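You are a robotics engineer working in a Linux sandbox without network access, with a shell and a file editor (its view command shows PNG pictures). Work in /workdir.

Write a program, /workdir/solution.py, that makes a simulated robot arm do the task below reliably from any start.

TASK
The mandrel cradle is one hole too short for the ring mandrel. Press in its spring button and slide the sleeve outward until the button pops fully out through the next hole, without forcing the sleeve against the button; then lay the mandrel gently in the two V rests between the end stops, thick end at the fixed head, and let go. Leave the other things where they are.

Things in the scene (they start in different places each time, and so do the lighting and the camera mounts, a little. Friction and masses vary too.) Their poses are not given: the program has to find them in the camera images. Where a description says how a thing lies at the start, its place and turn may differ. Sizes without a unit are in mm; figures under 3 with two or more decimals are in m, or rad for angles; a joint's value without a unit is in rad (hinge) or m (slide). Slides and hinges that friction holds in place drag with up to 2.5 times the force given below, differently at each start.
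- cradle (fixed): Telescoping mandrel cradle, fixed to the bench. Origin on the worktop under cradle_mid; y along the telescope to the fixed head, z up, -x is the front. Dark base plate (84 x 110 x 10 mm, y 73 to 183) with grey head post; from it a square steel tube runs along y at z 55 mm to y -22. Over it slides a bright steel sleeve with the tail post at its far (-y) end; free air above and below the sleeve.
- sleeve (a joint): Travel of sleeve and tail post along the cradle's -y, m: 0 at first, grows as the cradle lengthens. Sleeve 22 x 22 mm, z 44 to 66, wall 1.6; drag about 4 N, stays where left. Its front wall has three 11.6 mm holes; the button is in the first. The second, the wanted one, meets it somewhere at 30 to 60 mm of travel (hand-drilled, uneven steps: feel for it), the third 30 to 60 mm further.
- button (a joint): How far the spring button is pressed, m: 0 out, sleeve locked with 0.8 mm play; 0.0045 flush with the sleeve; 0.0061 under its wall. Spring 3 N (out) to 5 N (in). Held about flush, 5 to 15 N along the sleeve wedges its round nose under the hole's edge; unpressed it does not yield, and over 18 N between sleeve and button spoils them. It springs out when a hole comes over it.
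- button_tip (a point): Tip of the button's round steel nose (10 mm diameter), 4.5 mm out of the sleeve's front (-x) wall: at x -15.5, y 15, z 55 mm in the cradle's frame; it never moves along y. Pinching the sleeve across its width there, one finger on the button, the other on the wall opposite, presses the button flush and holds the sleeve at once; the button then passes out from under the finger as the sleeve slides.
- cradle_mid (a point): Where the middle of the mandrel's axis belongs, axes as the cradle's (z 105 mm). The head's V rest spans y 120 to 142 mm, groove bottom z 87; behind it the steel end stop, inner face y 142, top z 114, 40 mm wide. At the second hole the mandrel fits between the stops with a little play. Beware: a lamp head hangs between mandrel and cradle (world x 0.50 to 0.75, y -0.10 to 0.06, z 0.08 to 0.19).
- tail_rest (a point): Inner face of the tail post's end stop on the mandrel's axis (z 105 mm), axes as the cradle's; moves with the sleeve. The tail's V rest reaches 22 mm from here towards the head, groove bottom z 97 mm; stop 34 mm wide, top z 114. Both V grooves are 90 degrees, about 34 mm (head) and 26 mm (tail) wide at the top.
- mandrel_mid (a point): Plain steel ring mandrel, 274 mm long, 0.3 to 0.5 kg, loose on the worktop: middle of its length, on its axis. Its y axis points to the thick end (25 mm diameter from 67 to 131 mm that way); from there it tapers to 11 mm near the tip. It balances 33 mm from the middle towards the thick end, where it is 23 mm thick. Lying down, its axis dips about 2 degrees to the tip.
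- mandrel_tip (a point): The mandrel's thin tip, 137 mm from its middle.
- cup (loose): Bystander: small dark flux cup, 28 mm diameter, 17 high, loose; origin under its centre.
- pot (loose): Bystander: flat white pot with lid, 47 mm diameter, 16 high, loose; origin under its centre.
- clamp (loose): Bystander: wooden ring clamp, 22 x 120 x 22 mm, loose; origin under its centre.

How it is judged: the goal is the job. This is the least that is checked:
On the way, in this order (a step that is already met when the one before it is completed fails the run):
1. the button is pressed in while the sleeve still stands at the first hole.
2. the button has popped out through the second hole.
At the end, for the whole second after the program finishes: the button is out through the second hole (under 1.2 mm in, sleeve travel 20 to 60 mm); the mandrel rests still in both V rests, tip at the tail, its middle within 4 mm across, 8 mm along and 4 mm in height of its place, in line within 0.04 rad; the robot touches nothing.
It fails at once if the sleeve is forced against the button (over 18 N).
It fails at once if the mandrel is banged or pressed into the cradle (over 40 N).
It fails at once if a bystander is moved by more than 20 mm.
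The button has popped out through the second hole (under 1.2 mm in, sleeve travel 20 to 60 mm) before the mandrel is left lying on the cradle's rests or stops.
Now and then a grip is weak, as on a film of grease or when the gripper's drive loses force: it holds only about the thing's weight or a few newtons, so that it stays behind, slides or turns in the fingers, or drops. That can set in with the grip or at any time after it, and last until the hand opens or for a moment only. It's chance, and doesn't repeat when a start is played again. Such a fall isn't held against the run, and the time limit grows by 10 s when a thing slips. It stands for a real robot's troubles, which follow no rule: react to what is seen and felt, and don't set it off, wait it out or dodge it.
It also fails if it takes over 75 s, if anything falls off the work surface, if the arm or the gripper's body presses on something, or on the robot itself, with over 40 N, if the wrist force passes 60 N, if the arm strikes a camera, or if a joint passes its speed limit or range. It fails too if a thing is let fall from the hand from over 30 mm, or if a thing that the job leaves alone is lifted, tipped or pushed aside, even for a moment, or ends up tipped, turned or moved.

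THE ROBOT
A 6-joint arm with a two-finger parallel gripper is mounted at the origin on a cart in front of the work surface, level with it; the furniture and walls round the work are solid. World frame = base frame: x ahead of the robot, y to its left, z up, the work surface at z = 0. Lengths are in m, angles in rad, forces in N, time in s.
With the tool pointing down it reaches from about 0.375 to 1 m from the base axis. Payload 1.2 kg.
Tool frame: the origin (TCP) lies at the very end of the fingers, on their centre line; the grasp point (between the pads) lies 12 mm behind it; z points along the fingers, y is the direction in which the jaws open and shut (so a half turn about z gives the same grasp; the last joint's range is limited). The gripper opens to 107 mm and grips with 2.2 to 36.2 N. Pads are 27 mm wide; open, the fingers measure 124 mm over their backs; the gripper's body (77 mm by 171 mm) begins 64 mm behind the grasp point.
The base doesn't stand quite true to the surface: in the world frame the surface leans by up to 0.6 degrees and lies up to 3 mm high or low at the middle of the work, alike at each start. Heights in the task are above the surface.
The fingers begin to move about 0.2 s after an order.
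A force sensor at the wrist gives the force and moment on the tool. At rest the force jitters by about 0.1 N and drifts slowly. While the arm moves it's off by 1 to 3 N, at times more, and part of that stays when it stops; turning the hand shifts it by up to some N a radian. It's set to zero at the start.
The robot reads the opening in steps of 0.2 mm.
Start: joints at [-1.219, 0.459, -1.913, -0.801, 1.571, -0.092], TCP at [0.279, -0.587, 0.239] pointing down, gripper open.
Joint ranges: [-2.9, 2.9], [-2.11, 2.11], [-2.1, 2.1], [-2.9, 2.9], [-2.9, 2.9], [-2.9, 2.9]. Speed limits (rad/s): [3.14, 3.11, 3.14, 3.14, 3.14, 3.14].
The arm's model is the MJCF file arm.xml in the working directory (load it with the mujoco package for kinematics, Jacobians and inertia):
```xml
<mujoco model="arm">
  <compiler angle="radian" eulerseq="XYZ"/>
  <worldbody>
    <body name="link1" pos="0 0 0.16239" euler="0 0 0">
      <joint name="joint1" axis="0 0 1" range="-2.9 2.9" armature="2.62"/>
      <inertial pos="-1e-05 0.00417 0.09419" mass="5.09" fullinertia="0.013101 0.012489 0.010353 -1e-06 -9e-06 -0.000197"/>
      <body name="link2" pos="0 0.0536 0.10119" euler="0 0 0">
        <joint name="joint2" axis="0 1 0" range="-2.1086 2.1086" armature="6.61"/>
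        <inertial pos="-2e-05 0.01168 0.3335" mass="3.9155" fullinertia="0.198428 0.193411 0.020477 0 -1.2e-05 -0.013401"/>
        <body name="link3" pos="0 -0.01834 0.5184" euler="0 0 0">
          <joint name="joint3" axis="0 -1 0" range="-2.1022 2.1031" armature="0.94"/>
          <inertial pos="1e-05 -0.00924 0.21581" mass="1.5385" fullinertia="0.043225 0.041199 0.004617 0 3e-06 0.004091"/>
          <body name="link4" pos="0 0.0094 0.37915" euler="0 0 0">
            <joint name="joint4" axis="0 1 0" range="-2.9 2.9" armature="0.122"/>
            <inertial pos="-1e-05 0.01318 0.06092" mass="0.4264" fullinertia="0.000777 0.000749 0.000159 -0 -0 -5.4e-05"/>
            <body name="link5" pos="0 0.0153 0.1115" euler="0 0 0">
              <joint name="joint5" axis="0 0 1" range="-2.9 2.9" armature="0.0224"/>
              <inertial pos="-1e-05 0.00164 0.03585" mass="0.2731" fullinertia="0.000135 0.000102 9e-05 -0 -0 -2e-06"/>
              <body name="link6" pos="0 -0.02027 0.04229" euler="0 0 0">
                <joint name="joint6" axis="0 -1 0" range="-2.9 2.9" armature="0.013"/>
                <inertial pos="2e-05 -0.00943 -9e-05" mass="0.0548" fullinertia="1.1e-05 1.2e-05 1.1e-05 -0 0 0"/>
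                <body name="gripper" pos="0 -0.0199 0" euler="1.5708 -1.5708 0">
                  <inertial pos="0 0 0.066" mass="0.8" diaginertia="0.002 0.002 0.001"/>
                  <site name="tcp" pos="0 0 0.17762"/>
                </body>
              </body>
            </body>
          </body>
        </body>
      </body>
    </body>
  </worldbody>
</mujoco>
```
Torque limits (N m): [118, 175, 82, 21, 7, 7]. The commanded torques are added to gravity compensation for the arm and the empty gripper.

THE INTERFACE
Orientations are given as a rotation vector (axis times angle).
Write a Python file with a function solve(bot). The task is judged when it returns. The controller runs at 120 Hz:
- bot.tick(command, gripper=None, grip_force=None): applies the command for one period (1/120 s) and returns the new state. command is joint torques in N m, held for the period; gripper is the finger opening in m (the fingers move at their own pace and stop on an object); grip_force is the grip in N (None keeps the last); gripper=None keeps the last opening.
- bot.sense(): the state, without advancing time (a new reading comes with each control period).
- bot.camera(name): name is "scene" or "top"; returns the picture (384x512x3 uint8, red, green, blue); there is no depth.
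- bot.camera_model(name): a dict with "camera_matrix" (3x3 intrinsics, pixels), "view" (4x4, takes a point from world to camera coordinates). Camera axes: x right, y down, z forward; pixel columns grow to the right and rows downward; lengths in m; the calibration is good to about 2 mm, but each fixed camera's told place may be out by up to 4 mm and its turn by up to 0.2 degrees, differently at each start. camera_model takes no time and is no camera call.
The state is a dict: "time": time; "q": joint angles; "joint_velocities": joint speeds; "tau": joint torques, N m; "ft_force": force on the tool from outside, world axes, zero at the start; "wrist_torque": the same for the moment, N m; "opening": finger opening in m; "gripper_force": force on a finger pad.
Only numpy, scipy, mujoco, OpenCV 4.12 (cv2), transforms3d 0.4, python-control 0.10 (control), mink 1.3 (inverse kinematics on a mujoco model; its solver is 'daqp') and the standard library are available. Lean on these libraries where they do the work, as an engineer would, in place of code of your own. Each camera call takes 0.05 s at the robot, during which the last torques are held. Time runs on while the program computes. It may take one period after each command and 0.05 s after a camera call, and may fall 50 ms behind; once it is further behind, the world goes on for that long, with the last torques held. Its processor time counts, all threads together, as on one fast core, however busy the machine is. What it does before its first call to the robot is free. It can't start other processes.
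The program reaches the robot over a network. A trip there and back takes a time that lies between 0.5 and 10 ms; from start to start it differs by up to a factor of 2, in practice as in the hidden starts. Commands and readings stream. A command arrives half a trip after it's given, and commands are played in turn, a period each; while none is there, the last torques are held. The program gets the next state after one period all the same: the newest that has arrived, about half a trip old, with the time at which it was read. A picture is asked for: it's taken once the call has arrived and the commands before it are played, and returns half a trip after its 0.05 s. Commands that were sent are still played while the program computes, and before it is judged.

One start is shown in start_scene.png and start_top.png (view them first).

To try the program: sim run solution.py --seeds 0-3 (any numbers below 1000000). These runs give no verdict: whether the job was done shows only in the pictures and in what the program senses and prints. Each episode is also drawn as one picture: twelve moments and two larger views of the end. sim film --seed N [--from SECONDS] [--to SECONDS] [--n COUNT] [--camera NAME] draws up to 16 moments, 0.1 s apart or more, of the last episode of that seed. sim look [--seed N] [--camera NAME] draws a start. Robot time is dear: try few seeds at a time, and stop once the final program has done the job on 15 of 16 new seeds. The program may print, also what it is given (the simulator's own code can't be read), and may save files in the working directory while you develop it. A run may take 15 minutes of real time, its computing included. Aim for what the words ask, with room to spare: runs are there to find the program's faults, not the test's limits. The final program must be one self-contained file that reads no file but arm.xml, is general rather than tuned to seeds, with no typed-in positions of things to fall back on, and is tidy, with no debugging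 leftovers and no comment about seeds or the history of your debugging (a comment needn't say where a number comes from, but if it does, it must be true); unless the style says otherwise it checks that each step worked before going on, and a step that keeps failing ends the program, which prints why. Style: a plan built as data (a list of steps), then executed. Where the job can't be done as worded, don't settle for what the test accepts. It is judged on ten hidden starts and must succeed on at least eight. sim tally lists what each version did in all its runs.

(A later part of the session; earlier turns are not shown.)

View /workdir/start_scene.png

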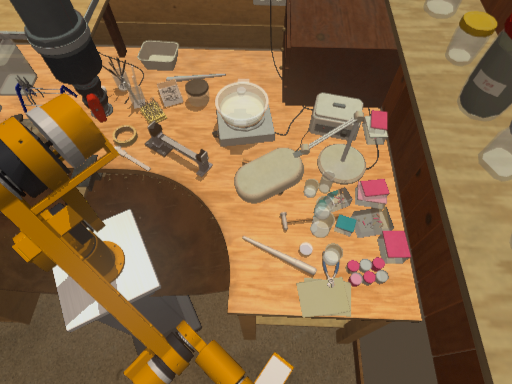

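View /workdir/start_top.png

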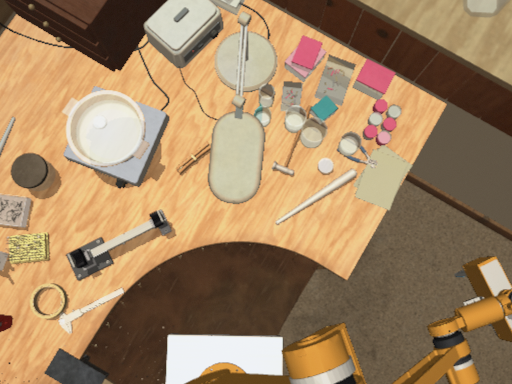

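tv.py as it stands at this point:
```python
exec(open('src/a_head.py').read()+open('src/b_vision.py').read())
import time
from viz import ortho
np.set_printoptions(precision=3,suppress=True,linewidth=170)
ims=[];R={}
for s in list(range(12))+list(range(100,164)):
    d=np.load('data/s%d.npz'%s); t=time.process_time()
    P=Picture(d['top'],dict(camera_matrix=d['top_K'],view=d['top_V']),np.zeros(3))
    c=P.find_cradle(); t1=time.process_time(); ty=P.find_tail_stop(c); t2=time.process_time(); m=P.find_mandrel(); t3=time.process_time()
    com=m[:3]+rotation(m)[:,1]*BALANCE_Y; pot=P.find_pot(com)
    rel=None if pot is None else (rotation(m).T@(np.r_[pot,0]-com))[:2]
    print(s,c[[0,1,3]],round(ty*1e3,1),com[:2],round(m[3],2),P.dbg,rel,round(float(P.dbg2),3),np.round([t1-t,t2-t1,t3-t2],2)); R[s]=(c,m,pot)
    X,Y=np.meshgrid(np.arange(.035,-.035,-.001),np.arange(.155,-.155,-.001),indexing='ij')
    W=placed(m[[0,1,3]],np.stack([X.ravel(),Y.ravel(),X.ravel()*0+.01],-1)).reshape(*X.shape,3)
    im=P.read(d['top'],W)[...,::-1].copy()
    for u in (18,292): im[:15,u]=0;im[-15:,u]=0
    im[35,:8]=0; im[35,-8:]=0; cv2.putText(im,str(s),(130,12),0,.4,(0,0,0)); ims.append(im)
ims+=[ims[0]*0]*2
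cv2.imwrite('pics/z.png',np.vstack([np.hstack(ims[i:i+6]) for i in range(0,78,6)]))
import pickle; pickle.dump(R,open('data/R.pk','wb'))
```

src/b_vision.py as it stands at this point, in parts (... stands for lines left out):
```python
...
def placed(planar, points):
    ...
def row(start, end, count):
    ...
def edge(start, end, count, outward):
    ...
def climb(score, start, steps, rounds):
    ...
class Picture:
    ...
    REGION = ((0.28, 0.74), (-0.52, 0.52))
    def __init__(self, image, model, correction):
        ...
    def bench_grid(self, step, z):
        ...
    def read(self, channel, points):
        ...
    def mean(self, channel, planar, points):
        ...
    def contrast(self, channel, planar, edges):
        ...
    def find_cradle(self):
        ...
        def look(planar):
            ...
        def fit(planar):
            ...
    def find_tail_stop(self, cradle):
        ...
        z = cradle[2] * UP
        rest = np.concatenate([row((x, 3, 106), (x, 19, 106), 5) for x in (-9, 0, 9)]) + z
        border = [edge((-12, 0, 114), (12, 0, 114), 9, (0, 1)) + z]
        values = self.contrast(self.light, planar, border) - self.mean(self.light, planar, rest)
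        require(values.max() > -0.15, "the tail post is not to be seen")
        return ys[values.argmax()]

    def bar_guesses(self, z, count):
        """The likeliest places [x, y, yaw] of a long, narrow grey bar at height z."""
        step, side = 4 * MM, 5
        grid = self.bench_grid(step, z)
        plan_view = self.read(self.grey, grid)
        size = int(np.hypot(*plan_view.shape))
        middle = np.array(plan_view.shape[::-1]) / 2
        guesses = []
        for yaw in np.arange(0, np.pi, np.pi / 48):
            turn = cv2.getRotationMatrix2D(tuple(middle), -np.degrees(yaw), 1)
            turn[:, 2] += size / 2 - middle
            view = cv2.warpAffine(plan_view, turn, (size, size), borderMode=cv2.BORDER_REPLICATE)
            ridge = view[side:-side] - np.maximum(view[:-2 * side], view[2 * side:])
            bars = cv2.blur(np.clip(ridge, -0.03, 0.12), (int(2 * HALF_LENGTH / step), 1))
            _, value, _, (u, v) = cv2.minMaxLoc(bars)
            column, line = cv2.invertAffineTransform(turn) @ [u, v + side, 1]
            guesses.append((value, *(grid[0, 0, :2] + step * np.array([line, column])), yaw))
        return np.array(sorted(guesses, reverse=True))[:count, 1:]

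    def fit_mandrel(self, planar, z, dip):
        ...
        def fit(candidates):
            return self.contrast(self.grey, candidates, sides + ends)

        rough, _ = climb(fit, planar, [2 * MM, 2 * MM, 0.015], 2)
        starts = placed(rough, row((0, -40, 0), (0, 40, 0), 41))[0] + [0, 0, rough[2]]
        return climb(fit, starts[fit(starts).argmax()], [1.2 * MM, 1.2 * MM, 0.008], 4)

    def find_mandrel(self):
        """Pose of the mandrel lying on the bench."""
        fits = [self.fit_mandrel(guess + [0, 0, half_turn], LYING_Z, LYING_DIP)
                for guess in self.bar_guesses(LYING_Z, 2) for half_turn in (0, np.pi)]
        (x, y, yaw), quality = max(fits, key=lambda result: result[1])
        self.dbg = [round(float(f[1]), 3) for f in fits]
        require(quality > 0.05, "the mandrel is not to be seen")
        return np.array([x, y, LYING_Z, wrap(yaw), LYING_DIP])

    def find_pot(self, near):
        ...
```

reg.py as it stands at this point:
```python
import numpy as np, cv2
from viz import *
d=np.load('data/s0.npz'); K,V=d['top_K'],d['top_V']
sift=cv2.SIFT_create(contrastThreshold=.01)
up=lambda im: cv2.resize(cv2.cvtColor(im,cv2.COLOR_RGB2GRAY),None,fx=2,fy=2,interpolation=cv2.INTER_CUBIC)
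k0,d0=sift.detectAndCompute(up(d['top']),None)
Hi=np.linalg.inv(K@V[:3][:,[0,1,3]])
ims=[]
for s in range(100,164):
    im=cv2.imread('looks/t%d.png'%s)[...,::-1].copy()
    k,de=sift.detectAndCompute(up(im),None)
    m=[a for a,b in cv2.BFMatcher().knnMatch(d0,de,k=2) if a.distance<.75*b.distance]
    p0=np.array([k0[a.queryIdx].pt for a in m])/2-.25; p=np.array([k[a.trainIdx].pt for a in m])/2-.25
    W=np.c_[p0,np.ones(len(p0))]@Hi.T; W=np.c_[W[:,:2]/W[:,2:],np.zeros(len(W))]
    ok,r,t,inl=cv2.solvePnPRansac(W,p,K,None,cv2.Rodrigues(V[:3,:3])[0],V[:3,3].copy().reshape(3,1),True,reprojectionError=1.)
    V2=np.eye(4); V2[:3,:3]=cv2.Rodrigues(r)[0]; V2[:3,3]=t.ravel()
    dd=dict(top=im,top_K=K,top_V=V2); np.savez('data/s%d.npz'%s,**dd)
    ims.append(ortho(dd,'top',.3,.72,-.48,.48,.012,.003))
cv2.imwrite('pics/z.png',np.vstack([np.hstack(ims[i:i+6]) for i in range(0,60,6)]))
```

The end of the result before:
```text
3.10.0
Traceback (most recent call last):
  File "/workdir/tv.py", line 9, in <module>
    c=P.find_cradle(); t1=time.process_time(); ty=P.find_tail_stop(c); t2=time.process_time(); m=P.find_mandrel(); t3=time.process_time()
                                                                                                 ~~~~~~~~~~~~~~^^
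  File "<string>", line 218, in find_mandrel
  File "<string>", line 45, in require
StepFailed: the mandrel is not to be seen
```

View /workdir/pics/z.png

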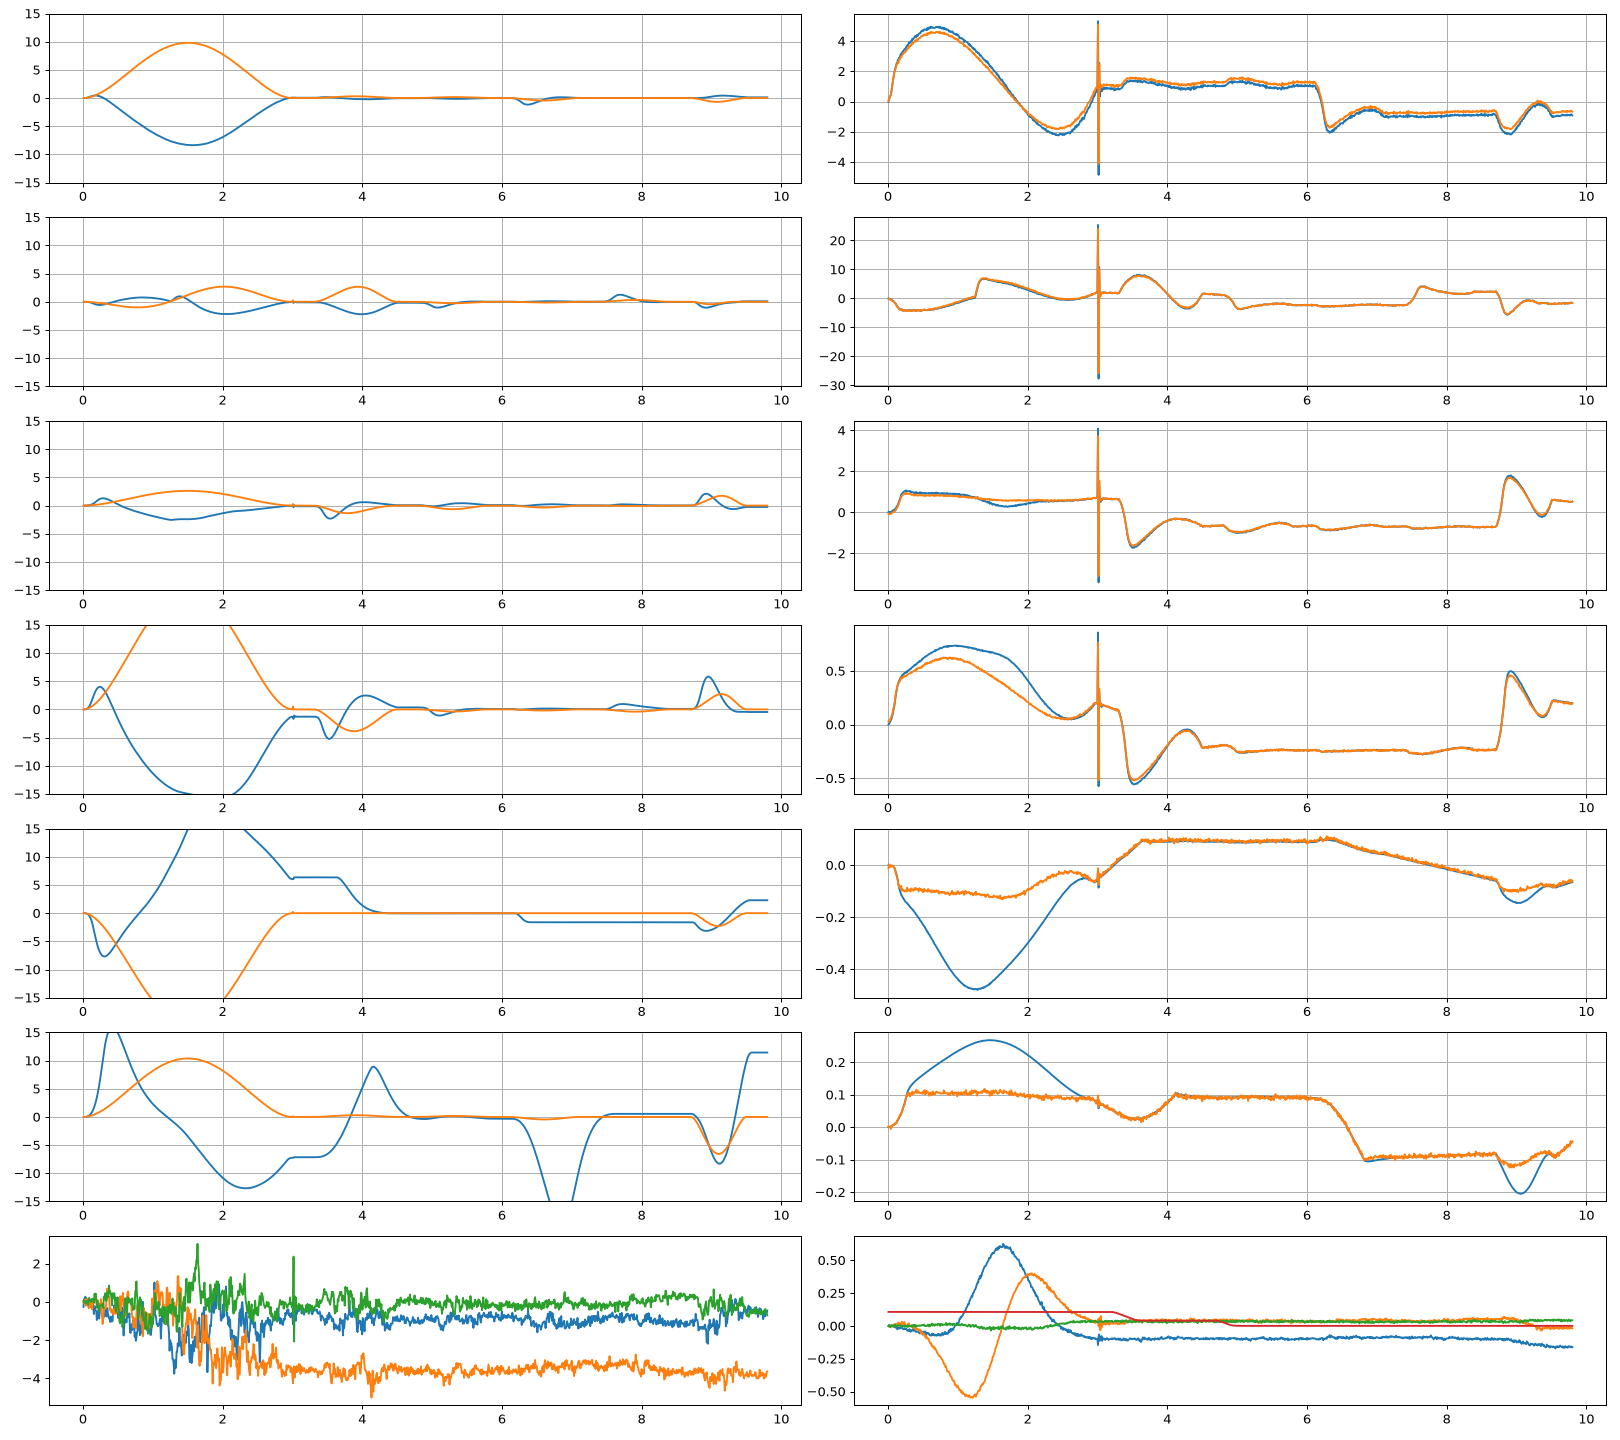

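```bash
cd /workdir; python - <<'E'
s=open('src/b_vision.py').read()
s=s.replace('''    def bar_guesses(self, z, count):
        """The likeliest places [x, y, yaw] of a long, narrow grey bar at height z."""
        step, side = 4 * MM, 5
        grid = self.bench_grid(step, z)
        plan_view = self.read(self.grey, grid)
''','''    def bar_guesses(self, cradle, count):
        """The likeliest places [x, y, yaw] of a long, narrow grey bar other than the cradle."""
        step, side = 4 * MM, 5
        grid = self.bench_grid(step, LYING_Z)
        plan_view = self.read(self.grey, grid)
        local = (grid - cradle[:3]) @ rotation(cradle)
        on_cradle = (abs(local[..., 0] - 8 * MM) < 26 * MM) & (abs(local[..., 1]) < 0.19)
        plan_view[on_cradle] = np.median(plan_view)
''').replace("def find_mandrel(self):","def find_mandrel(self, cradle):").replace("self.bar_guesses(LYING_Z, 2)","self.bar_guesses(cradle, 2)")
open('src/b_vision.py','w').write(s)
E
sed -i 's/find_mandrel()/find_mandrel(c)/; s/^import time/import time\nrequire=lambda c,w: c or print("FAIL",w)/' tv.py; python tv.py
```

View /workdir/pics/z.png

```text
FAIL the mandrel is not to be seen
0 [0.435 0.217 0.351] -106.7 [ 1.101 -0.346] -1.47 [0.008, 0.009, 0.011, 0.017] None 0.041 [0.18 0.   0.04]
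FAIL the mandrel is not to be seen
1 [0.527 0.226 0.633] -106.7 [ 1.106 -0.452] -1.61 [0.015, 0.016, 0.016, 0.016] None 0.032 [0.16 0.   0.04]
FAIL the mandrel is not to be seen
2 [0.433 0.213 0.381] -106.0 [ 1.096 -0.165] -1.58 [0.008, 0.009, 0.007, 0.021] None 0.051 [0.16 0.   0.03]
3 [0.417 0.258 0.524] -106.2 [ 0.468 -0.172] -0.31 [0.008, 0.01, 0.111, 0.179] None 0.062 [0.16 0.   0.03]
FAIL the mandrel is not to be seen
4 [0.478 0.259 0.372] -106.5 [ 1.143 -0.444] -1.43 [0.007, 0.013, 0.009, 0.009] None 0.037 [0.16 0.   0.04]
FAIL the mandrel is not to be seen
5 [0.455 0.291 0.436] -104.2 [ 1.12  -0.464] -1.63 [0.011, 0.007, 0.011, 0.014] None 0.031 [0.15 0.   0.03]
FAIL the mandrel is not to be seen
6 [0.456 0.256 0.472] -107.7 [ 1.08  -0.172] -1.5 [0.009, 0.025, 0.007, 0.009] None 0.063 [0.16 0.   0.03]
FAIL the mandrel is not to be seen
7 [0.481 0.289 0.416] -107.0 [ 1.07  -0.172] 1.71 [0.021, 0.019, 0.019, 0.019] None 0.059 [0.15 0.   0.04]
FAIL the mandrel is not to be seen
8 [0.404 0.28  0.589] -107.2 [ 1.027 -0.457] 1.57 [0.009, 0.01, 0.011, 0.007] None 0.066 [0.16 0.   0.04]
FAIL the mandrel is not to be seen
9 [0.496 0.273 0.586] -106.7 [ 1.085 -0.171] -1.52 [0.009, 0.009, 0.02, 0.024] None 0.067 [0.16 0.   0.03]
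10 [0.424 0.223 0.392] -107.5 [ 0.498 -0.172] 0.15 [0.008, 0.008, 0.141, 0.094] None 0.058 [0.16 0.   0.04]
FAIL the mandrel is not to be seen
11 [0.483 0.302 0.362] -105.2 [ 1.126 -0.46 ] -1.58 [0.008, 0.012, 0.008, 0.012] None 0.039 [0.16 0.   0.03]
100 [0.432 0.227 0.374] -113.2 [ 0.479 -0.121] 0.4 [0.005, 0.006, 0.136, 0.092] None 0.063 [0.16 0.   0.03]
FAIL the cradle is not to be seen
FAIL the mandrel is not to be seen
101 [0.445 0.274 0.507] -132.5 [ 1.128 -0.444] -1.59 [0.004, 0.007, 0.004, 0.008] None 0.027 [0.16 0.   0.03]
102 [0.427 0.286 0.454] -108.5 [ 0.502 -0.155] 0.52 [0.006, 0.008, 0.154, 0.091] None 0.066 [0.16 0.   0.03]
FAIL the mandrel is not to be seen
103 [0.512 0.246 0.586] -99.2 [ 1.015 -0.452] 1.62 [0.011, 0.013, 0.013, 0.013] None 0.062 [0.16 0.   0.04]
104 [0.392 0.273 0.39 ] -107.7 [ 0.496 -0.136] 0.13 [0.008, 0.015, 0.18, 0.112] None 0.067 [0.16 0.   0.03]
FAIL the cradle is not to be seen
FAIL the mandrel is not to be seen
105 [0.42  0.241 0.462] -112.5 [ 1.113 -0.443] -1.59 [0.01, 0.008, 0.012, 0.014] None 0.038 [0.16 0.   0.03]
FAIL the cradle is not to be seen
106 [0.451 0.241 0.419] -152.5 [ 0.523 -0.237] -0.36 [0.108, 0.171, 0.019, 0.016] [0.088 0.009] 0.15 [0.16 0.   0.03]
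FAIL the mandrel is not to be seen
107 [0.47  0.243 0.589] -114.7 [ 1.16  -0.367] -1.5 [0.006, 0.009, 0.006, 0.006] None 0.043 [0.16 0.   0.03]
FAIL the mandrel is not to be seen
108 [0.485 0.273 0.461] -111.0 [ 1.021 -0.177] 1.47 [0.009, 0.009, 0.021, 0.021] None 0.072 [0.16 0.   0.04]
109 [0.494 0.249 0.457] -111.7 [ 0.524 -0.257] -3.11 [0.007, 0.012, 0.104, 0.176] None 0.064 [0.16 0.   0.03]
110 [0.411 0.224 0.524] -118.5 [ 0.538 -0.256] -1.18 [0.095, 0.15, 0.091, 0.15] [0.087 0.016] 0.15 [0.16 0.   0.03]
111 [0.422 0.273 0.554] -106.5 [ 0.499 -0.169] -0.13 [0.019, 0.015, 0.106, 0.168] None 0.066 [0.16 0.   0.03]
112 [0.434 0.269 0.311] -113.7 [ 0.494 -0.14 ] -0.15 [0.016, 0.016, 0.104, 0.169] None 0.065 [0.16 0.   0.04]
FAIL the cradle is not to be seen
FAIL the mandrel is not to be seen
113 [0.438 0.276 0.491] -133.7 [ 1.109 -0.446] -1.63 [0.006, 0.006, 0.005, 0.007] None 0.031 [0.16 0.   0.03]
FAIL the mandrel is not to be seen
114 [0.436 0.245 0.554] -132.7 [ 0.988 -0.444] 1.54 [0.003, 0.007, 0.008, 0.007] None 0.069 [0.16 0.   0.03]
FAIL the tail post is not to be seen
FAIL the mandrel is not to be seen
115 [0.449 0.271 0.554] -128.0 [ 1.136 -0.428] -1.49 [0.006, 0.009, 0.006, 0.007] None 0.037 [0.16 0.   0.03]
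FAIL the mandrel is not to be seen
116 [0.448 0.233 0.638] -110.7 [ 1.14  -0.452] -1.52 [0.004, 0.007, 0.005, 0.005] None 0.019 [0.16 0.   0.04]
FAIL the mandrel is not to be seen
117 [0.504 0.206 0.437] -111.5 [0.113 0.285] 1.64 [0.022, 0.019, 0.008, 0.016] None 0.064 [0.15 0.   0.03]
FAIL the cradle is not to be seen
118 [0.471 0.255 0.403] -122.2 [ 0.457 -0.203] 3.04 [0.006, 0.007, 0.172, 0.109] None 0.067 [0.16 0.   0.03]
FAIL the mandrel is not to be seen
119 [0.453 0.281 0.385] -129.5 [ 1.127 -0.442] -1.62 [0.006, 0.009, 0.005, 0.01] None 0.027 [0.15 0.   0.03]
FAIL the mandrel is not to be seen
120 [0.446 0.197 0.55 ] -108.2 [ 1.056 -0.178] 1.65 [0.014, 0.014, 0.007, 0.011] None 0.063 [0.16 0.   0.03]
121 [0.457 0.243 0.537] -117.7 [ 0.493 -0.246] 0.02 [0.163, 0.104, 0.163, 0.097] None 0.06 [0.16 0.   0.04]
FAIL the cradle is not to be seen
122 [0.454 0.22  0.384] -118.7 [ 0.507 -0.166] 0.46 [0.013, 0.014, 0.145, 0.091] None 0.06 [0.16 0.   0.03]
123 [0.481 0.232 0.365] -117.7 [ 0.56  -0.322] -2.75 [0.008, 0.008, 0.094, 0.158] None 0.064 [0.16 0.   0.03]
FAIL the mandrel is not to be seen
124 [0.428 0.235 0.58 ] -109.7 [ 1.073 -0.355] -1.59 [0.008, 0.008, 0.012, 0.014] None 0.037 [0.16 0.   0.03]
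125 [0.431 0.263 0.43 ] -110.2 [ 0.466 -0.29 ] 3.06 [0.005, 0.008, 0.127, 0.083] None 0.053 [0.16 0.   0.03]
FAIL the mandrel is not to be seen
126 [0.427 0.262 0.651] -113.7 [ 1.019 -0.357] 1.49 [0.007, 0.009, 0.022, 0.018] None 0.06 [0.16 0.   0.03]
127 [0.452 0.264 0.629] -111.0 [ 0.453 -0.239] 2.56 [0.011, 0.01, 0.173, 0.104] None 0.064 [0.15 0.   0.03]
128 [0.45  0.274 0.478] -110.7 [ 0.487 -0.177] -0.66 [0.013, 0.017, 0.11, 0.176] None 0.065 [0.15 0.   0.03]
129 [0.473 0.298 0.604] -116.0 [ 0.521 -0.153] 0.46 [0.007, 0.01, 0.171, 0.106] None 0.068 [0.16 0.   0.03]
FAIL the mandrel is not to be seen
130 [0.484 0.222 0.483] -108.7 [ 1.113 -0.453] -1.63 [0.01, 0.011, 0.011, 0.016] None 0.035 [0.15 0.   0.03]
131 [0.478 0.31  0.421] -119.2 [ 0.498 -0.169] -0.66 [0.01, 0.012, 0.086, 0.151] None 0.067 [0.16 0.   0.03]
132 [0.467 0.282 0.617] -116.2 [ 0.508 -0.181] -2.94 [0.009, 0.008, 0.096, 0.16] None 0.067 [0.16 0.   0.04]
FAIL the mandrel is not to be seen
133 [0.488 0.26  0.517] -106.5 [ 0.974 -0.451] 1.57 [0.005, 0.004, 0.008, 0.005] None 0.059 [0.16 0.   0.03]
FAIL the mandrel is not to be seen
134 [0.468 0.279 0.589] -115.2 [0.043 0.302] -1.63 [0.004, 0.007, 0.003, 0.007] None 0.062 [0.15 0.   0.03]
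FAIL the mandrel is not to be seen
135 [0.423 0.261 0.655] -110.7 [ 1.014 -0.179] 1.5 [0.005, 0.01, 0.016, 0.015] None 0.071 [0.15 0.   0.04]
136 [0.406 0.206 0.473] -112.2 [ 0.464 -0.29 ] 3.05 [0.007, 0.009, 0.144, 0.091] None 0.058 [0.15 0.   0.03]
FAIL the mandrel is not to be seen
137 [0.422 0.206 0.542] -107.7 [ 1.138 -0.447] -1.48 [0.014, 0.018, 0.015, 0.012] None 0.035 [0.15 0.   0.03]
138 [0.425 0.282 0.638] -118.7 [ 0.523 -0.261] 2.99 [0.008, 0.008, 0.145, 0.088] None 0.063 [0.15 0.   0.03]
139 [0.414 0.216 0.398] -122.2 [ 0.486 -0.165] 0.43 [0.014, 0.013, 0.163, 0.097] None 0.062 [0.15 0.   0.03]
140 [0.439 0.301 0.443] -122.2 [ 0.427 -0.273] 2.54 [0.009, 0.013, 0.162, 0.101] None 0.067 [0.15 0.   0.03]
141 [0.471 0.242 0.41 ] -110.5 [ 0.488 -0.19 ] -3.09 [0.01, 0.011, 0.095, 0.156] None 0.065 [0.15 0.   0.03]
142 [0.454 0.267 0.641] -111.0 [ 0.468 -0.235] -0.03 [0.011, 0.008, 0.093, 0.141] None 0.056 [0.15 0.   0.03]
143 [0.453 0.28  0.556] -115.0 [ 0.559 -0.279] -1.3 [0.007, 0.008, 0.098, 0.16] [-0.086 -0.026] 0.15 [0.15 0.   0.03]
FAIL the mandrel is not to be seen
144 [0.508 0.235 0.364] -105.2 [ 1.071 -0.459] -1.58 [0.006, 0.007, 0.005, 0.007] None 0.029 [0.15 0.   0.03]
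FAIL the cradle is not to be seen
FAIL the mandrel is not to be seen
145 [0.458 0.301 0.39 ] -124.7 [ 1.13  -0.449] -1.62 [0.007, 0.007, 0.003, 0.008] None 0.042 [0.16 0.   0.03]
146 [0.463 0.273 0.458] -114.7 [ 0.542 -0.334] -2.63 [0.006, 0.006, 0.086, 0.142] [-0.059 -0.011] 0.15 [0.15 0.   0.03]
FAIL the mandrel is not to be seen
147 [0.408 0.224 0.513] -109.2 [ 1.084 -0.185] -1.65 [0.011, 0.01, 0.019, 0.025] None 0.056 [0.15 0.   0.03]
148 [0.43  0.229 0.55 ] -105.7 [ 0.478 -0.162] -0.31 [0.01, 0.011, 0.105, 0.171] None 0.061 [0.15 0.   0.03]
FAIL the mandrel is not to be seen
149 [0.428 0.296 0.585] -109.7 [ 1.083 -0.174] -1.54 [0.008, 0.02, 0.008, 0.009] None 0.055 [0.15 0.   0.03]
FAIL the mandrel is not to be seen
150 [0.45  0.289 0.451] -107.0 [ 1.13  -0.459] -1.59 [0.009, 0.011, 0.01, 0.013] None 0.033 [0.15 0.   0.03]
151 [0.433 0.29  0.559] -109.7 [ 0.577 -0.297] -2.88 [0.008, 0.015, 0.105, 0.153] [-0.071 -0.05 ] 0.15 [0.15 0.   0.03]
152 [0.492 0.247 0.513] -109.0 [ 0.558 -0.236] -2.86 [0.006, 0.012, 0.093, 0.147] [-0.066  0.083] 0.15 [0.16 0.   0.03]
153 [0.433 0.243 0.603] -106.2 [ 0.525 -0.221] -0.01 [0.008, 0.007, 0.16, 0.1] None 0.057 [0.15 0.   0.03]
154 [0.434 0.267 0.41 ] -107.5 [ 0.486 -0.187] 0.45 [0.008, 0.008, 0.175, 0.111] None 0.067 [0.15 0.   0.03]
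FAIL the mandrel is not to be seen
155 [0.393 0.278 0.518] -113.0 [ 1.152 -0.437] -1.53 [0.009, 0.012, 0.011, 0.011] None 0.029 [0.15 0.   0.03]
FAIL the cradle is not to be seen
156 [0.471 0.174 0.354] -113.5 [ 0.471 -0.108] -0.25 [0.005, 0.006, 0.098, 0.158] None 0.057 [0.16 0.   0.03]
FAIL the cradle is not to be seen
157 [0.483 0.294 0.374] -121.2 [ 0.492 -0.319] 2.78 [0.007, 0.009, 0.189, 0.114] None 0.065 [0.15 0.   0.03]
158 [0.468 0.244 0.538] -115.0 [ 0.496 -0.299] 3.03 [0.007, 0.007, 0.159, 0.093] [-0.084 -0.038] 0.15 [0.15 0.   0.03]
FAIL the mandrel is not to be seen
159 [0.439 0.256 0.437] -109.7 [ 1.013 -0.169] 1.47 [0.008, 0.01, 0.029, 0.027] None 0.073 [0.16 0.   0.03]
FAIL the mandrel is not to be seen
160 [0.449 0.261 0.524] -132.5 [ 1.058 -0.435] -1.58 [0.008, 0.006, 0.008, 0.009] None 0.028 [0.15 0.   0.03]
FAIL the mandrel is not to be seen
161 [0.503 0.286 0.436] -117.2 [ 1.11  -0.445] -1.61 [0.007, 0.009, 0.005, 0.009] None 0.038 [0.16 0.   0.03]
162 [0.429 0.236 0.599] -114.2 [ 0.563 -0.29 ] -2.67 [0.005, 0.01, 0.081, 0.153] [-0.069  0.049] 0.131 [0.15 0.   0.03]
163 [0.444 0.228 0.59 ] -105.2 [ 0.47  -0.192] 3.09 [0.009, 0.01, 0.181, 0.1] None 0.063 [0.15 0.   0.03]
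```

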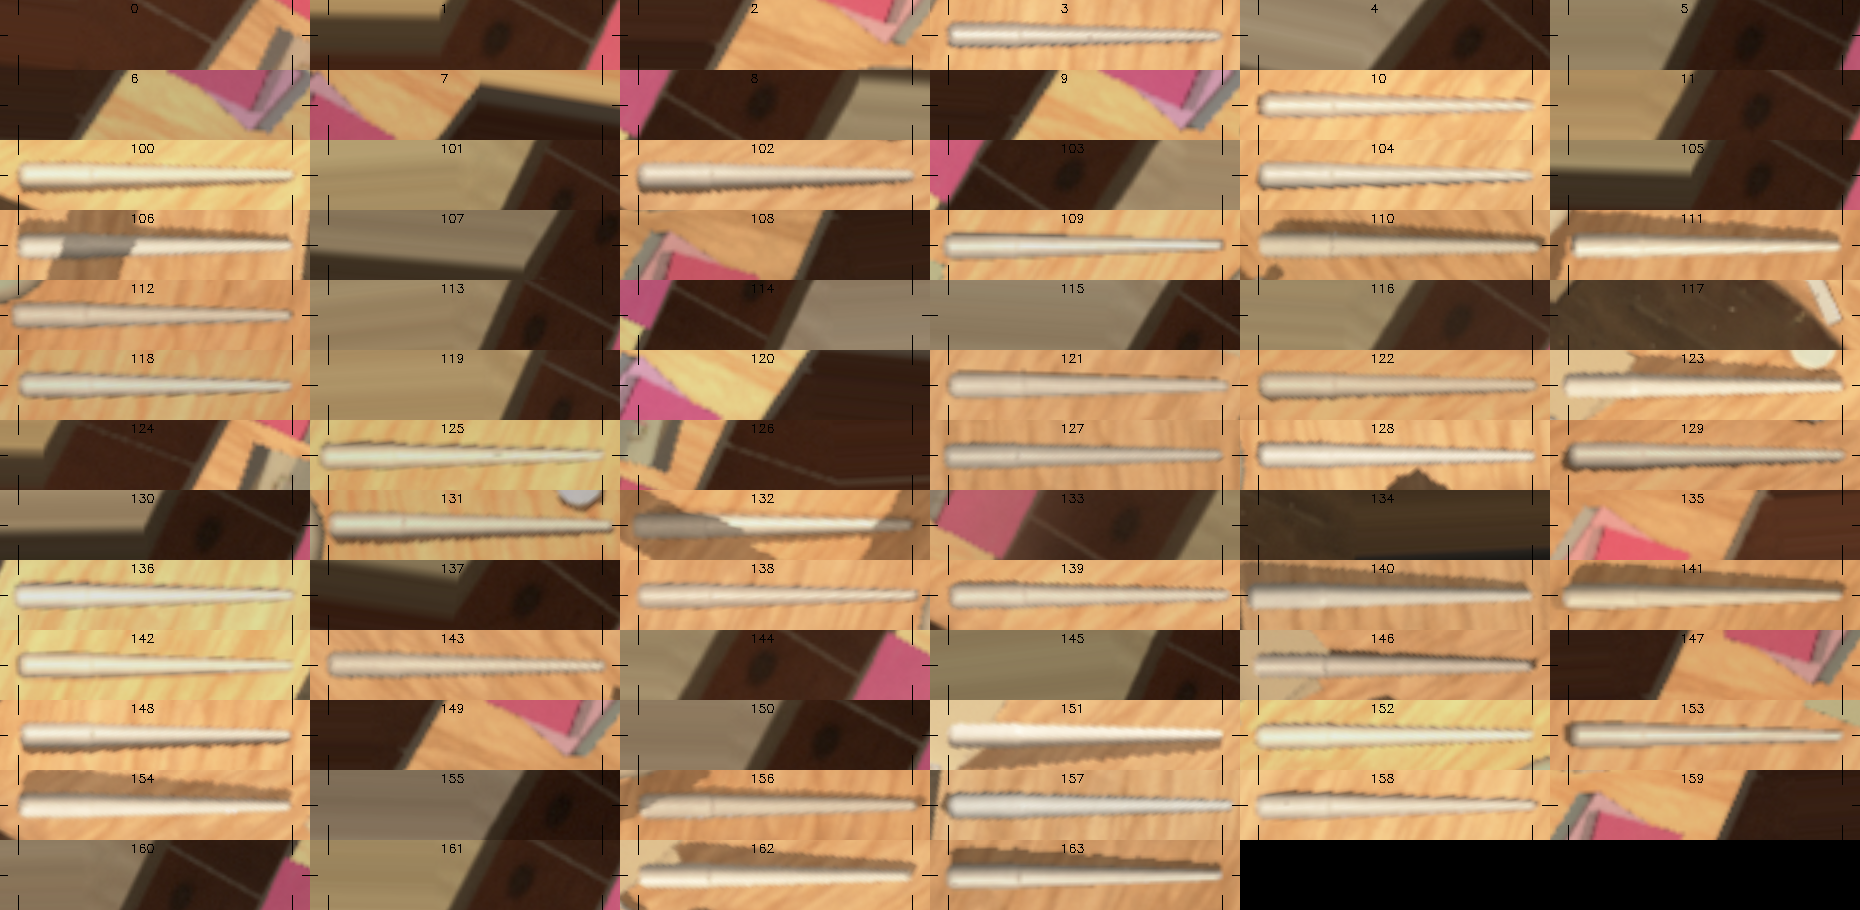

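```bash
cd /workdir; sed -i 's/(size, size), borderMode=cv2.BORDER_REPLICATE)/(size, size), borderValue=1)/' src/b_vision.py
python - <<'E'
import numpy as np
for s in (100,101,105,106,113,114,115,156): print(s,np.linalg.inv(np.load('data/s%d.npz'%s)['top_V'])[:3,3].round(3))
E
python - <<'E'
s=open('/workdir/reg.py').read()
s=s.replace("    V2=np.eye(4);","""    from scipy.optimize import least_squares
    inl=inl.ravel(); C0=np.array([.31,-.045,1.488])
    def res(x):
        R=cv2.Rodrigues(x[:3])[0]; c=(W[inl]-x[3:])@R.T@K.T
        return np.r_[(c[:,:2]/c[:,2:]-p[inl]).ravel(),(x[3:]-C0)/.003]
    x=least_squares(res,np.r_[cv2.Rodrigues(V[:3,:3])[0].ravel(),C0]).x
    r=x[:3]; t=-cv2.Rodrigues(r)[0]@x[3:]
    if s<108: print(len(inl),x[3:].round(3),res(x).std())
    V2=np.eye(4);""")
open('/workdir/reg.py','w').write(s)
E
python reg.py; sed -i 's/^    c=P.find_cradle/    c=P.find_cradle/' tv.py; python tv.py | cut -c1-120
```

View /workdir/pics/z.png

```text
100 [ 0.359 -0.043  1.514]
101 [ 0.687 -0.067  1.495]
105 [ 0.438 -0.042  1.502]
106 [ 0.776 -0.196  1.481]
113 [ 0.667 -0.06   1.519]
114 [ 0.689 -0.063  1.48 ]
115 [ 0.687 -0.051  1.465]
156 [ 0.709 -0.046  1.497]
107 [ 0.308 -0.044  1.495] 0.3606358884319038
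148 [ 0.309 -0.047  1.501] 0.4994746833477576
232 [ 0.314 -0.046  1.492] 0.4227106046602391
112 [ 0.31  -0.051  1.471] 0.6771700791958066
148 [ 0.311 -0.046  1.478] 0.3257121378346957
159 [ 0.31  -0.042  1.494] 0.3529972632605637
67 [ 0.318 -0.045  1.481] 1.7915682714852639
88 [ 0.311 -0.048  1.471] 0.8149181773146879
0 [0.435 0.217 0.351] -106.7 [ 0.539 -0.115] -2.88 [0.109, 0.172, 0.088, 0.172] None 0.064 [0.17 0.   0.03]
1 [0.527 0.226 0.633] -106.7 [ 0.427 -0.218] 2.61 [0.17, 0.101, 0.17, 0.098] None 0.066 [0.15 0.   0.03]
2 [0.433 0.213 0.381] -106.0 [ 0.545 -0.316] -2.92 [0.087, 0.154, 0.089, 0.154] [-0.05   0.007] 0.15 [0.15 0.   0.03]
3 [0.417 0.258 0.524] -106.2 [ 0.468 -0.172] -0.31 [0.111, 0.179, 0.116, 0.179] None 0.062 [0.16 0.   0.03]
4 [0.478 0.259 0.372] -106.5 [ 0.491 -0.162] 0.44 [0.146, 0.095, 0.146, 0.101] None 0.063 [0.15 0.   0.03]
5 [0.455 0.291 0.436] -104.2 [ 0.466 -0.118] -0.04 [0.098, 0.136, 0.136, 0.092] None 0.061 [0.15 0.   0.03]
6 [0.456 0.256 0.472] -107.7 [ 0.485 -0.255] 2.67 [0.158, 0.1, 0.157, 0.1] None 0.068 [0.16 0.   0.03]
7 [0.481 0.289 0.416] -107.0 [ 0.494 -0.318] -2.84 [0.094, 0.16, 0.103, 0.16] None 0.056 [0.16 0.   0.03]
8 [0.404 0.28  0.589] -107.2 [ 0.52  -0.209] 0.54 [0.138, 0.092, 0.138, 0.095] None 0.062 [0.15 0.   0.03]
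9 [0.496 0.273 0.586] -106.7 [ 0.49  -0.227] 0.26 [0.163, 0.1, 0.163, 0.101] None 0.063 [0.16 0.   0.03]
10 [0.424 0.223 0.392] -107.5 [ 0.498 -0.172] 0.15 [0.141, 0.094, 0.141, 0.096] None 0.057 [0.16 0.   0.03]
11 [0.483 0.302 0.362] -105.2 [ 0.537 -0.345] -2.9 [0.092, 0.15, 0.085, 0.149] [ 0.049 -0.103] 0.1 [0.15 0.   0.03]
100 [0.431 0.221 0.367] -109.2 [ 0.478 -0.121] 0.41 [0.137, 0.092, 0.137, 0.085] None 0.062 [0.16 0.   0.03]
101 [0.436 0.258 0.548] -106.7 [ 0.481 -0.291] 3.13 [0.106, 0.171, 0.171, 0.105] None 0.056 [0.16 0.   0.03]
102 [0.423 0.278 0.445] -105.7 [ 0.501 -0.157] 0.53 [0.159, 0.093, 0.159, 0.093] None 0.067 [0.16 0.   0.03]
103 [0.514 0.256 0.594] -102.5 [ 0.514 -0.331] -2.54 [0.093, 0.13, 0.089, 0.13] None 0.056 [0.15 0.   0.03]
104 [0.392 0.273 0.389] -106.5 [ 0.496 -0.135] 0.13 [0.177, 0.112, 0.177, 0.107] None 0.068 [0.15 0.   0.03]
105 [0.416 0.239 0.501] -107.5 [ 0.5   -0.242] 0.71 [0.154, 0.101, 0.154, 0.101] None 0.066 [0.16 0.   0.03]
106 [0.43  0.216 0.498] -107.7 [ 0.511 -0.231] -0.32 [0.108, 0.17, 0.103, 0.171] [0.089 0.004] 0.15 [0.16 0.   0.03]
107 [0.466 0.246 0.581] -102.2 [ 0.476 -0.222] 3.05 [0.172, 0.107, 0.172, 0.107] None 0.065 [0.17 0.   0.03]
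108 [0.484 0.27  0.459] -107.0 [ 0.553 -0.141] -2.87 [0.109, 0.17, 0.09, 0.17] None 0.064 [0.16 0.   0.03]
109 [0.492 0.244 0.451] -108.2 [ 0.523 -0.258] -3.11 [0.11, 0.179, 0.104, 0.179] None 0.064 [0.16 0.   0.03]
110 [0.41  0.212 0.505] -106.0 [ 0.532 -0.253] -1.2 [0.097, 0.16, 0.092, 0.16] [0.085 0.02 ] 0.15 [0.16 0.   0.03]
111 [0.416 0.279 0.537] -105.0 [ 0.499 -0.173] -0.13 [0.109, 0.168, 0.109, 0.168] None 0.066 [0.16 0.   0.03]
112 [0.431 0.258 0.354] -105.2 [ 0.492 -0.134] -0.14 [0.108, 0.18, 0.106, 0.18] None 0.067 [0.17 0.   0.03]
113 [0.433 0.256 0.528] -107.0 [ 0.486 -0.227] -0.45 [0.103, 0.157, 0.103, 0.157] None 0.06 [0.16 0.   0.03]
114 [0.429 0.23  0.562] -106.2 [ 0.493 -0.134] 0.22 [0.153, 0.107, 0.153, 0.099] None 0.065 [0.16 0.   0.03]
FAIL the tail post is not to be seen
115 [0.441 0.258 0.595] -105.0 [ 0.587 -0.27 ] -3.02 [0.09, 0.153, 0.09, 0.153] None 0.052 [0.17 0.   0.03]
116 [0.446 0.231 0.635] -106.7 [ 0.531 -0.31 ] 3.07 [0.112, 0.079, 0.112, 0.068] None 0.051 [0.16 0.   0.03]
117 [0.496 0.207 0.447] -100.2 [ 0.505 -0.154] -0.09 [0.101, 0.168, 0.103, 0.168] None 0.064 [0.16 0.   0.03]
118 [0.462 0.248 0.41 ] -103.5 [ 0.454 -0.201] 3.03 [0.172, 0.109, 0.172, 0.106] None 0.063 [0.16 0.   0.03]
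119 [0.439 0.264 0.394] -106.7 [ 0.54  -0.226] -0.02 [0.17, 0.11, 0.1, 0.17] [ 0.079 -0.065] 0.15 [0.16 0.   0.03]
120 [0.446 0.197 0.548] -107.5 [ 0.564 -0.295] -2.82 [0.088, 0.136, 0.085, 0.136] None 0.064 [0.16 0.   0.03]
121 [0.455 0.23  0.52 ] -107.0 [ 0.492 -0.245] 0.03 [0.169, 0.104, 0.169, 0.099] None 0.059 [0.16 0.   0.03]
122 [0.449 0.211 0.419] -109.2 [ 0.505 -0.165] 0.46 [0.148, 0.092, 0.148, 0.092] None 0.061 [0.16 0.   0.03]
123 [0.476 0.219 0.407] -105.5 [ 0.557 -0.32 ] -2.75 [0.083, 0.159, 0.083, 0.159] None 0.063 [0.16 0.   0.03]
124 [0.426 0.234 0.575] -106.2 [ 0.486 -0.21 ] -0.72 [0.106, 0.171, 0.106, 0.171] None 0.064 [0.16 0.   0.03]
125 [0.428 0.258 0.4  ] -105.2 [ 0.463 -0.287] 3.05 [0.134, 0.083, 0.133, 0.084] None 0.051 [0.16 0.   0.03]
126 [0.426 0.253 0.643] -105.2 [ 0.473 -0.275] 1.71 [0.177, 0.109, 0.177, 0.107] None 0.063 [0.16 0.   0.03]
127 [0.45  0.259 0.62 ] -104.7 [ 0.451 -0.237] 2.56 [0.177, 0.107, 0.177, 0.106] None 0.062 [0.16 0.   0.03]
128 [0.449 0.269 0.474] -106.5 [ 0.485 -0.176] -0.66 [0.112, 0.18, 0.115, 0.18] None 0.066 [0.16 0.   0.03]
129 [0.47  0.289 0.618] -108.0 [ 0.519 -0.154] 0.47 [0.176, 0.107, 0.176, 0.105] None 0.064 [0.17 0.   0.03]
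130 [0.479 0.223 0.469] -107.2 [ 0.508 -0.247] 2.58 [0.183, 0.107, 0.183, 0.116] [-0.068 -0.05 ] 0.15 [0.16 0.   0.03]
131 [0.475 0.29  0.401] -106.5 [ 0.495 -0.171] -0.66 [0.091, 0.163, 0.103, 0.163] None 0.065 [0.17 0.   0.03]
132 [0.465 0.272 0.611] -106.7 [ 0.507 -0.182] -2.94 [0.099, 0.168, 0.097, 0.168] None 0.068 [0.16 0.   0.03]
133 [0.488 0.26  0.518] -106.7 [ 0.461 -0.139] 0.13 [0.167, 0.102, 0.167, 0.102] None 0.065 [0.16 0.   0.03]
134 [0.461 0.28  0.575] -104.2 [ 0.511 -0.2  ] 0.41 [0.139, 0.093, 0.139, 0.084] None 0.057 [0.16 0.   0.03]
135 [0.422 0.258 0.655] -107.0 [ 0.489 -0.152] 0.43 [0.155, 0.088, 0.154, 0.094] None 0.061 [0.16 0.   0.03]
136 [0.404 0.205 0.454] -106.0 [ 0.458 -0.282] 3.04 [0.147, 0.093, 0.147, 0.096] None 0.058 [0.16 0.   0.03]
137 [0.421 0.205 0.536] -107.0 [ 0.543 -0.343] -2.94 [0.075, 0.112, 0.077, 0.112] [-0.089 -0.025] 0.15 [0.16 0.   0.03]
138 [0.422 0.27  0.627] -107.5 [ 0.52  -0.256] 2.98 [0.154, 0.091, 0.154, 0.099] None 0.063 [0.15 0.   0.03]
139 [0.412 0.199 0.368] -104.7 [ 0.484 -0.164] 0.43 [0.167, 0.105, 0.167, 0.103] None 0.059 [0.15 0.   0.03]
140 [0.438 0.284 0.414] -105.0 [ 0.42  -0.269] 2.53 [0.17, 0.103, 0.17, 0.097] None 0.066 [0.15 0.   0.03]
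141 [0.47  0.239 0.402] -107.0 [ 0.487 -0.19 ] -3.09 [0.095, 0.158, 0.087, 0.158] None 0.064 [0.15 0.   0.03]
142 [0.452 0.265 0.642] -107.0 [ 0.467 -0.235] -0.03 [0.093, 0.142, 0.142, 0.098] None 0.056 [0.15 0.   0.03]
143 [0.451 0.268 0.535] -104.2 [ 0.556 -0.275] -1.31 [0.1, 0.166, 0.098, 0.166] [-0.086 -0.028] 0.15 [0.15 0.   0.03]
144 [0.511 0.236 0.364] -106.7 [ 0.49 -0.25] 2.82 [0.144, 0.092, 0.144, 0.101] [-0.09  0.01] 0.15 [0.14 0.   0.03]
145 [0.439 0.292 0.415] -108.5 [ 0.532 -0.258] 2.92 [0.157, 0.098, 0.156, 0.101] None 0.069 [0.15 0.   0.03]
146 [0.459 0.262 0.457] -107.5 [ 0.541 -0.332] -2.63 [0.088, 0.144, 0.084, 0.145] [-0.057 -0.012] 0.15 [0.14 0.   0.03]
147 [0.407 0.223 0.509] -107.5 [ 0.491 -0.285] 1.75 [0.166, 0.099, 0.165, 0.102] None 0.079 [0.15 0.   0.03]
148 [0.425 0.223 0.549] -101.0 [ 0.475 -0.163] -0.31 [0.104, 0.17, 0.1, 0.17] None 0.063 [0.15 0.   0.03]
149 [0.426 0.291 0.568] -105.2 [ 0.548 -0.238] -0.04 [0.096, 0.161, 0.161, 0.105] [ 0.076 -0.059] 0.15 [0.15 0.   0.03]
150 [0.45  0.289 0.448] -105.5 [ 0.557 -0.258] -1.54 [0.107, 0.168, 0.106, 0.168] [-0.078 -0.006] 0.15 [0.15 0.   0.03]
151 [0.429 0.286 0.552] -104.7 [ 0.576 -0.299] -2.88 [0.104, 0.153, 0.104, 0.153] [-0.071 -0.048] 0.15 [0.16 0.   0.03]
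152 [0.491 0.243 0.508] -106.2 [ 0.558 -0.236] -2.86 [0.094, 0.149, 0.094, 0.149] [-0.065  0.083] 0.15 [0.15 0.   0.03]
153 [0.429 0.239 0.604] -104.5 [ 0.522 -0.223] -0.0 [0.161, 0.1, 0.102, 0.161] None 0.057 [0.15 0.   0.03]
154 [0.434 0.267 0.411] -106.7 [ 0.486 -0.187] 0.46 [0.176, 0.111, 0.176, 0.1] None 0.068 [0.16 0.   0.03]
155 [0.387 0.274 0.542] -105.0 [ 0.559 -0.29 ] -1.35 [0.103, 0.157, 0.092, 0.157] None 0.064 [0.15 0.   0.03]
156 [0.453 0.171 0.373] -106.0 [ 0.467 -0.109] -0.24 [0.1, 0.166, 0.098, 0.166] None 0.058 [0.15 0.   0.03]
157 [0.474 0.276 0.414] -106.7 [ 0.491 -0.309] 2.78 [0.201, 0.115, 0.201, 0.119] None 0.064 [0.15 0.   0.03]
158 [0.467 0.237 0.53 ] -106.7 [ 0.494 -0.295] 3.03 [0.162, 0.095, 0.162, 0.098] [-0.084 -0.036] 0.15 [0.16 0.   0.03]
159 [0.439 0.256 0.432] -103.2 [ 0.512 -0.255] 2.85 [0.157, 0.099, 0.157, 0.101] None 0.06 [0.16 0.   0.03]
160 [0.44  0.245 0.541] -105.7 [ 0.464 -0.295] 0.62 [0.129, 0.094, 0.129, 0.085] None 0.062 [0.15 0.   0.03]
161 [0.495 0.276 0.418] -105.5 [ 0.503 -0.272] 2.61 [0.186, 0.111, 0.186, 0.111] None 0.067 [0.16 0.   0.03]
162 [0.428 0.231 0.592] -105.5 [ 0.563 -0.291] -2.67 [0.08, 0.155, 0.104, 0.155] [-0.071  0.05 ] 0.133 [0.15 0.   0.03]
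163 [0.444 0.231 0.591] -107.0 [ 0.47  -0.191] 3.09 [0.177, 0.098, 0.112, 0.177] None 0.062 [0.16 0.   0.03]
```

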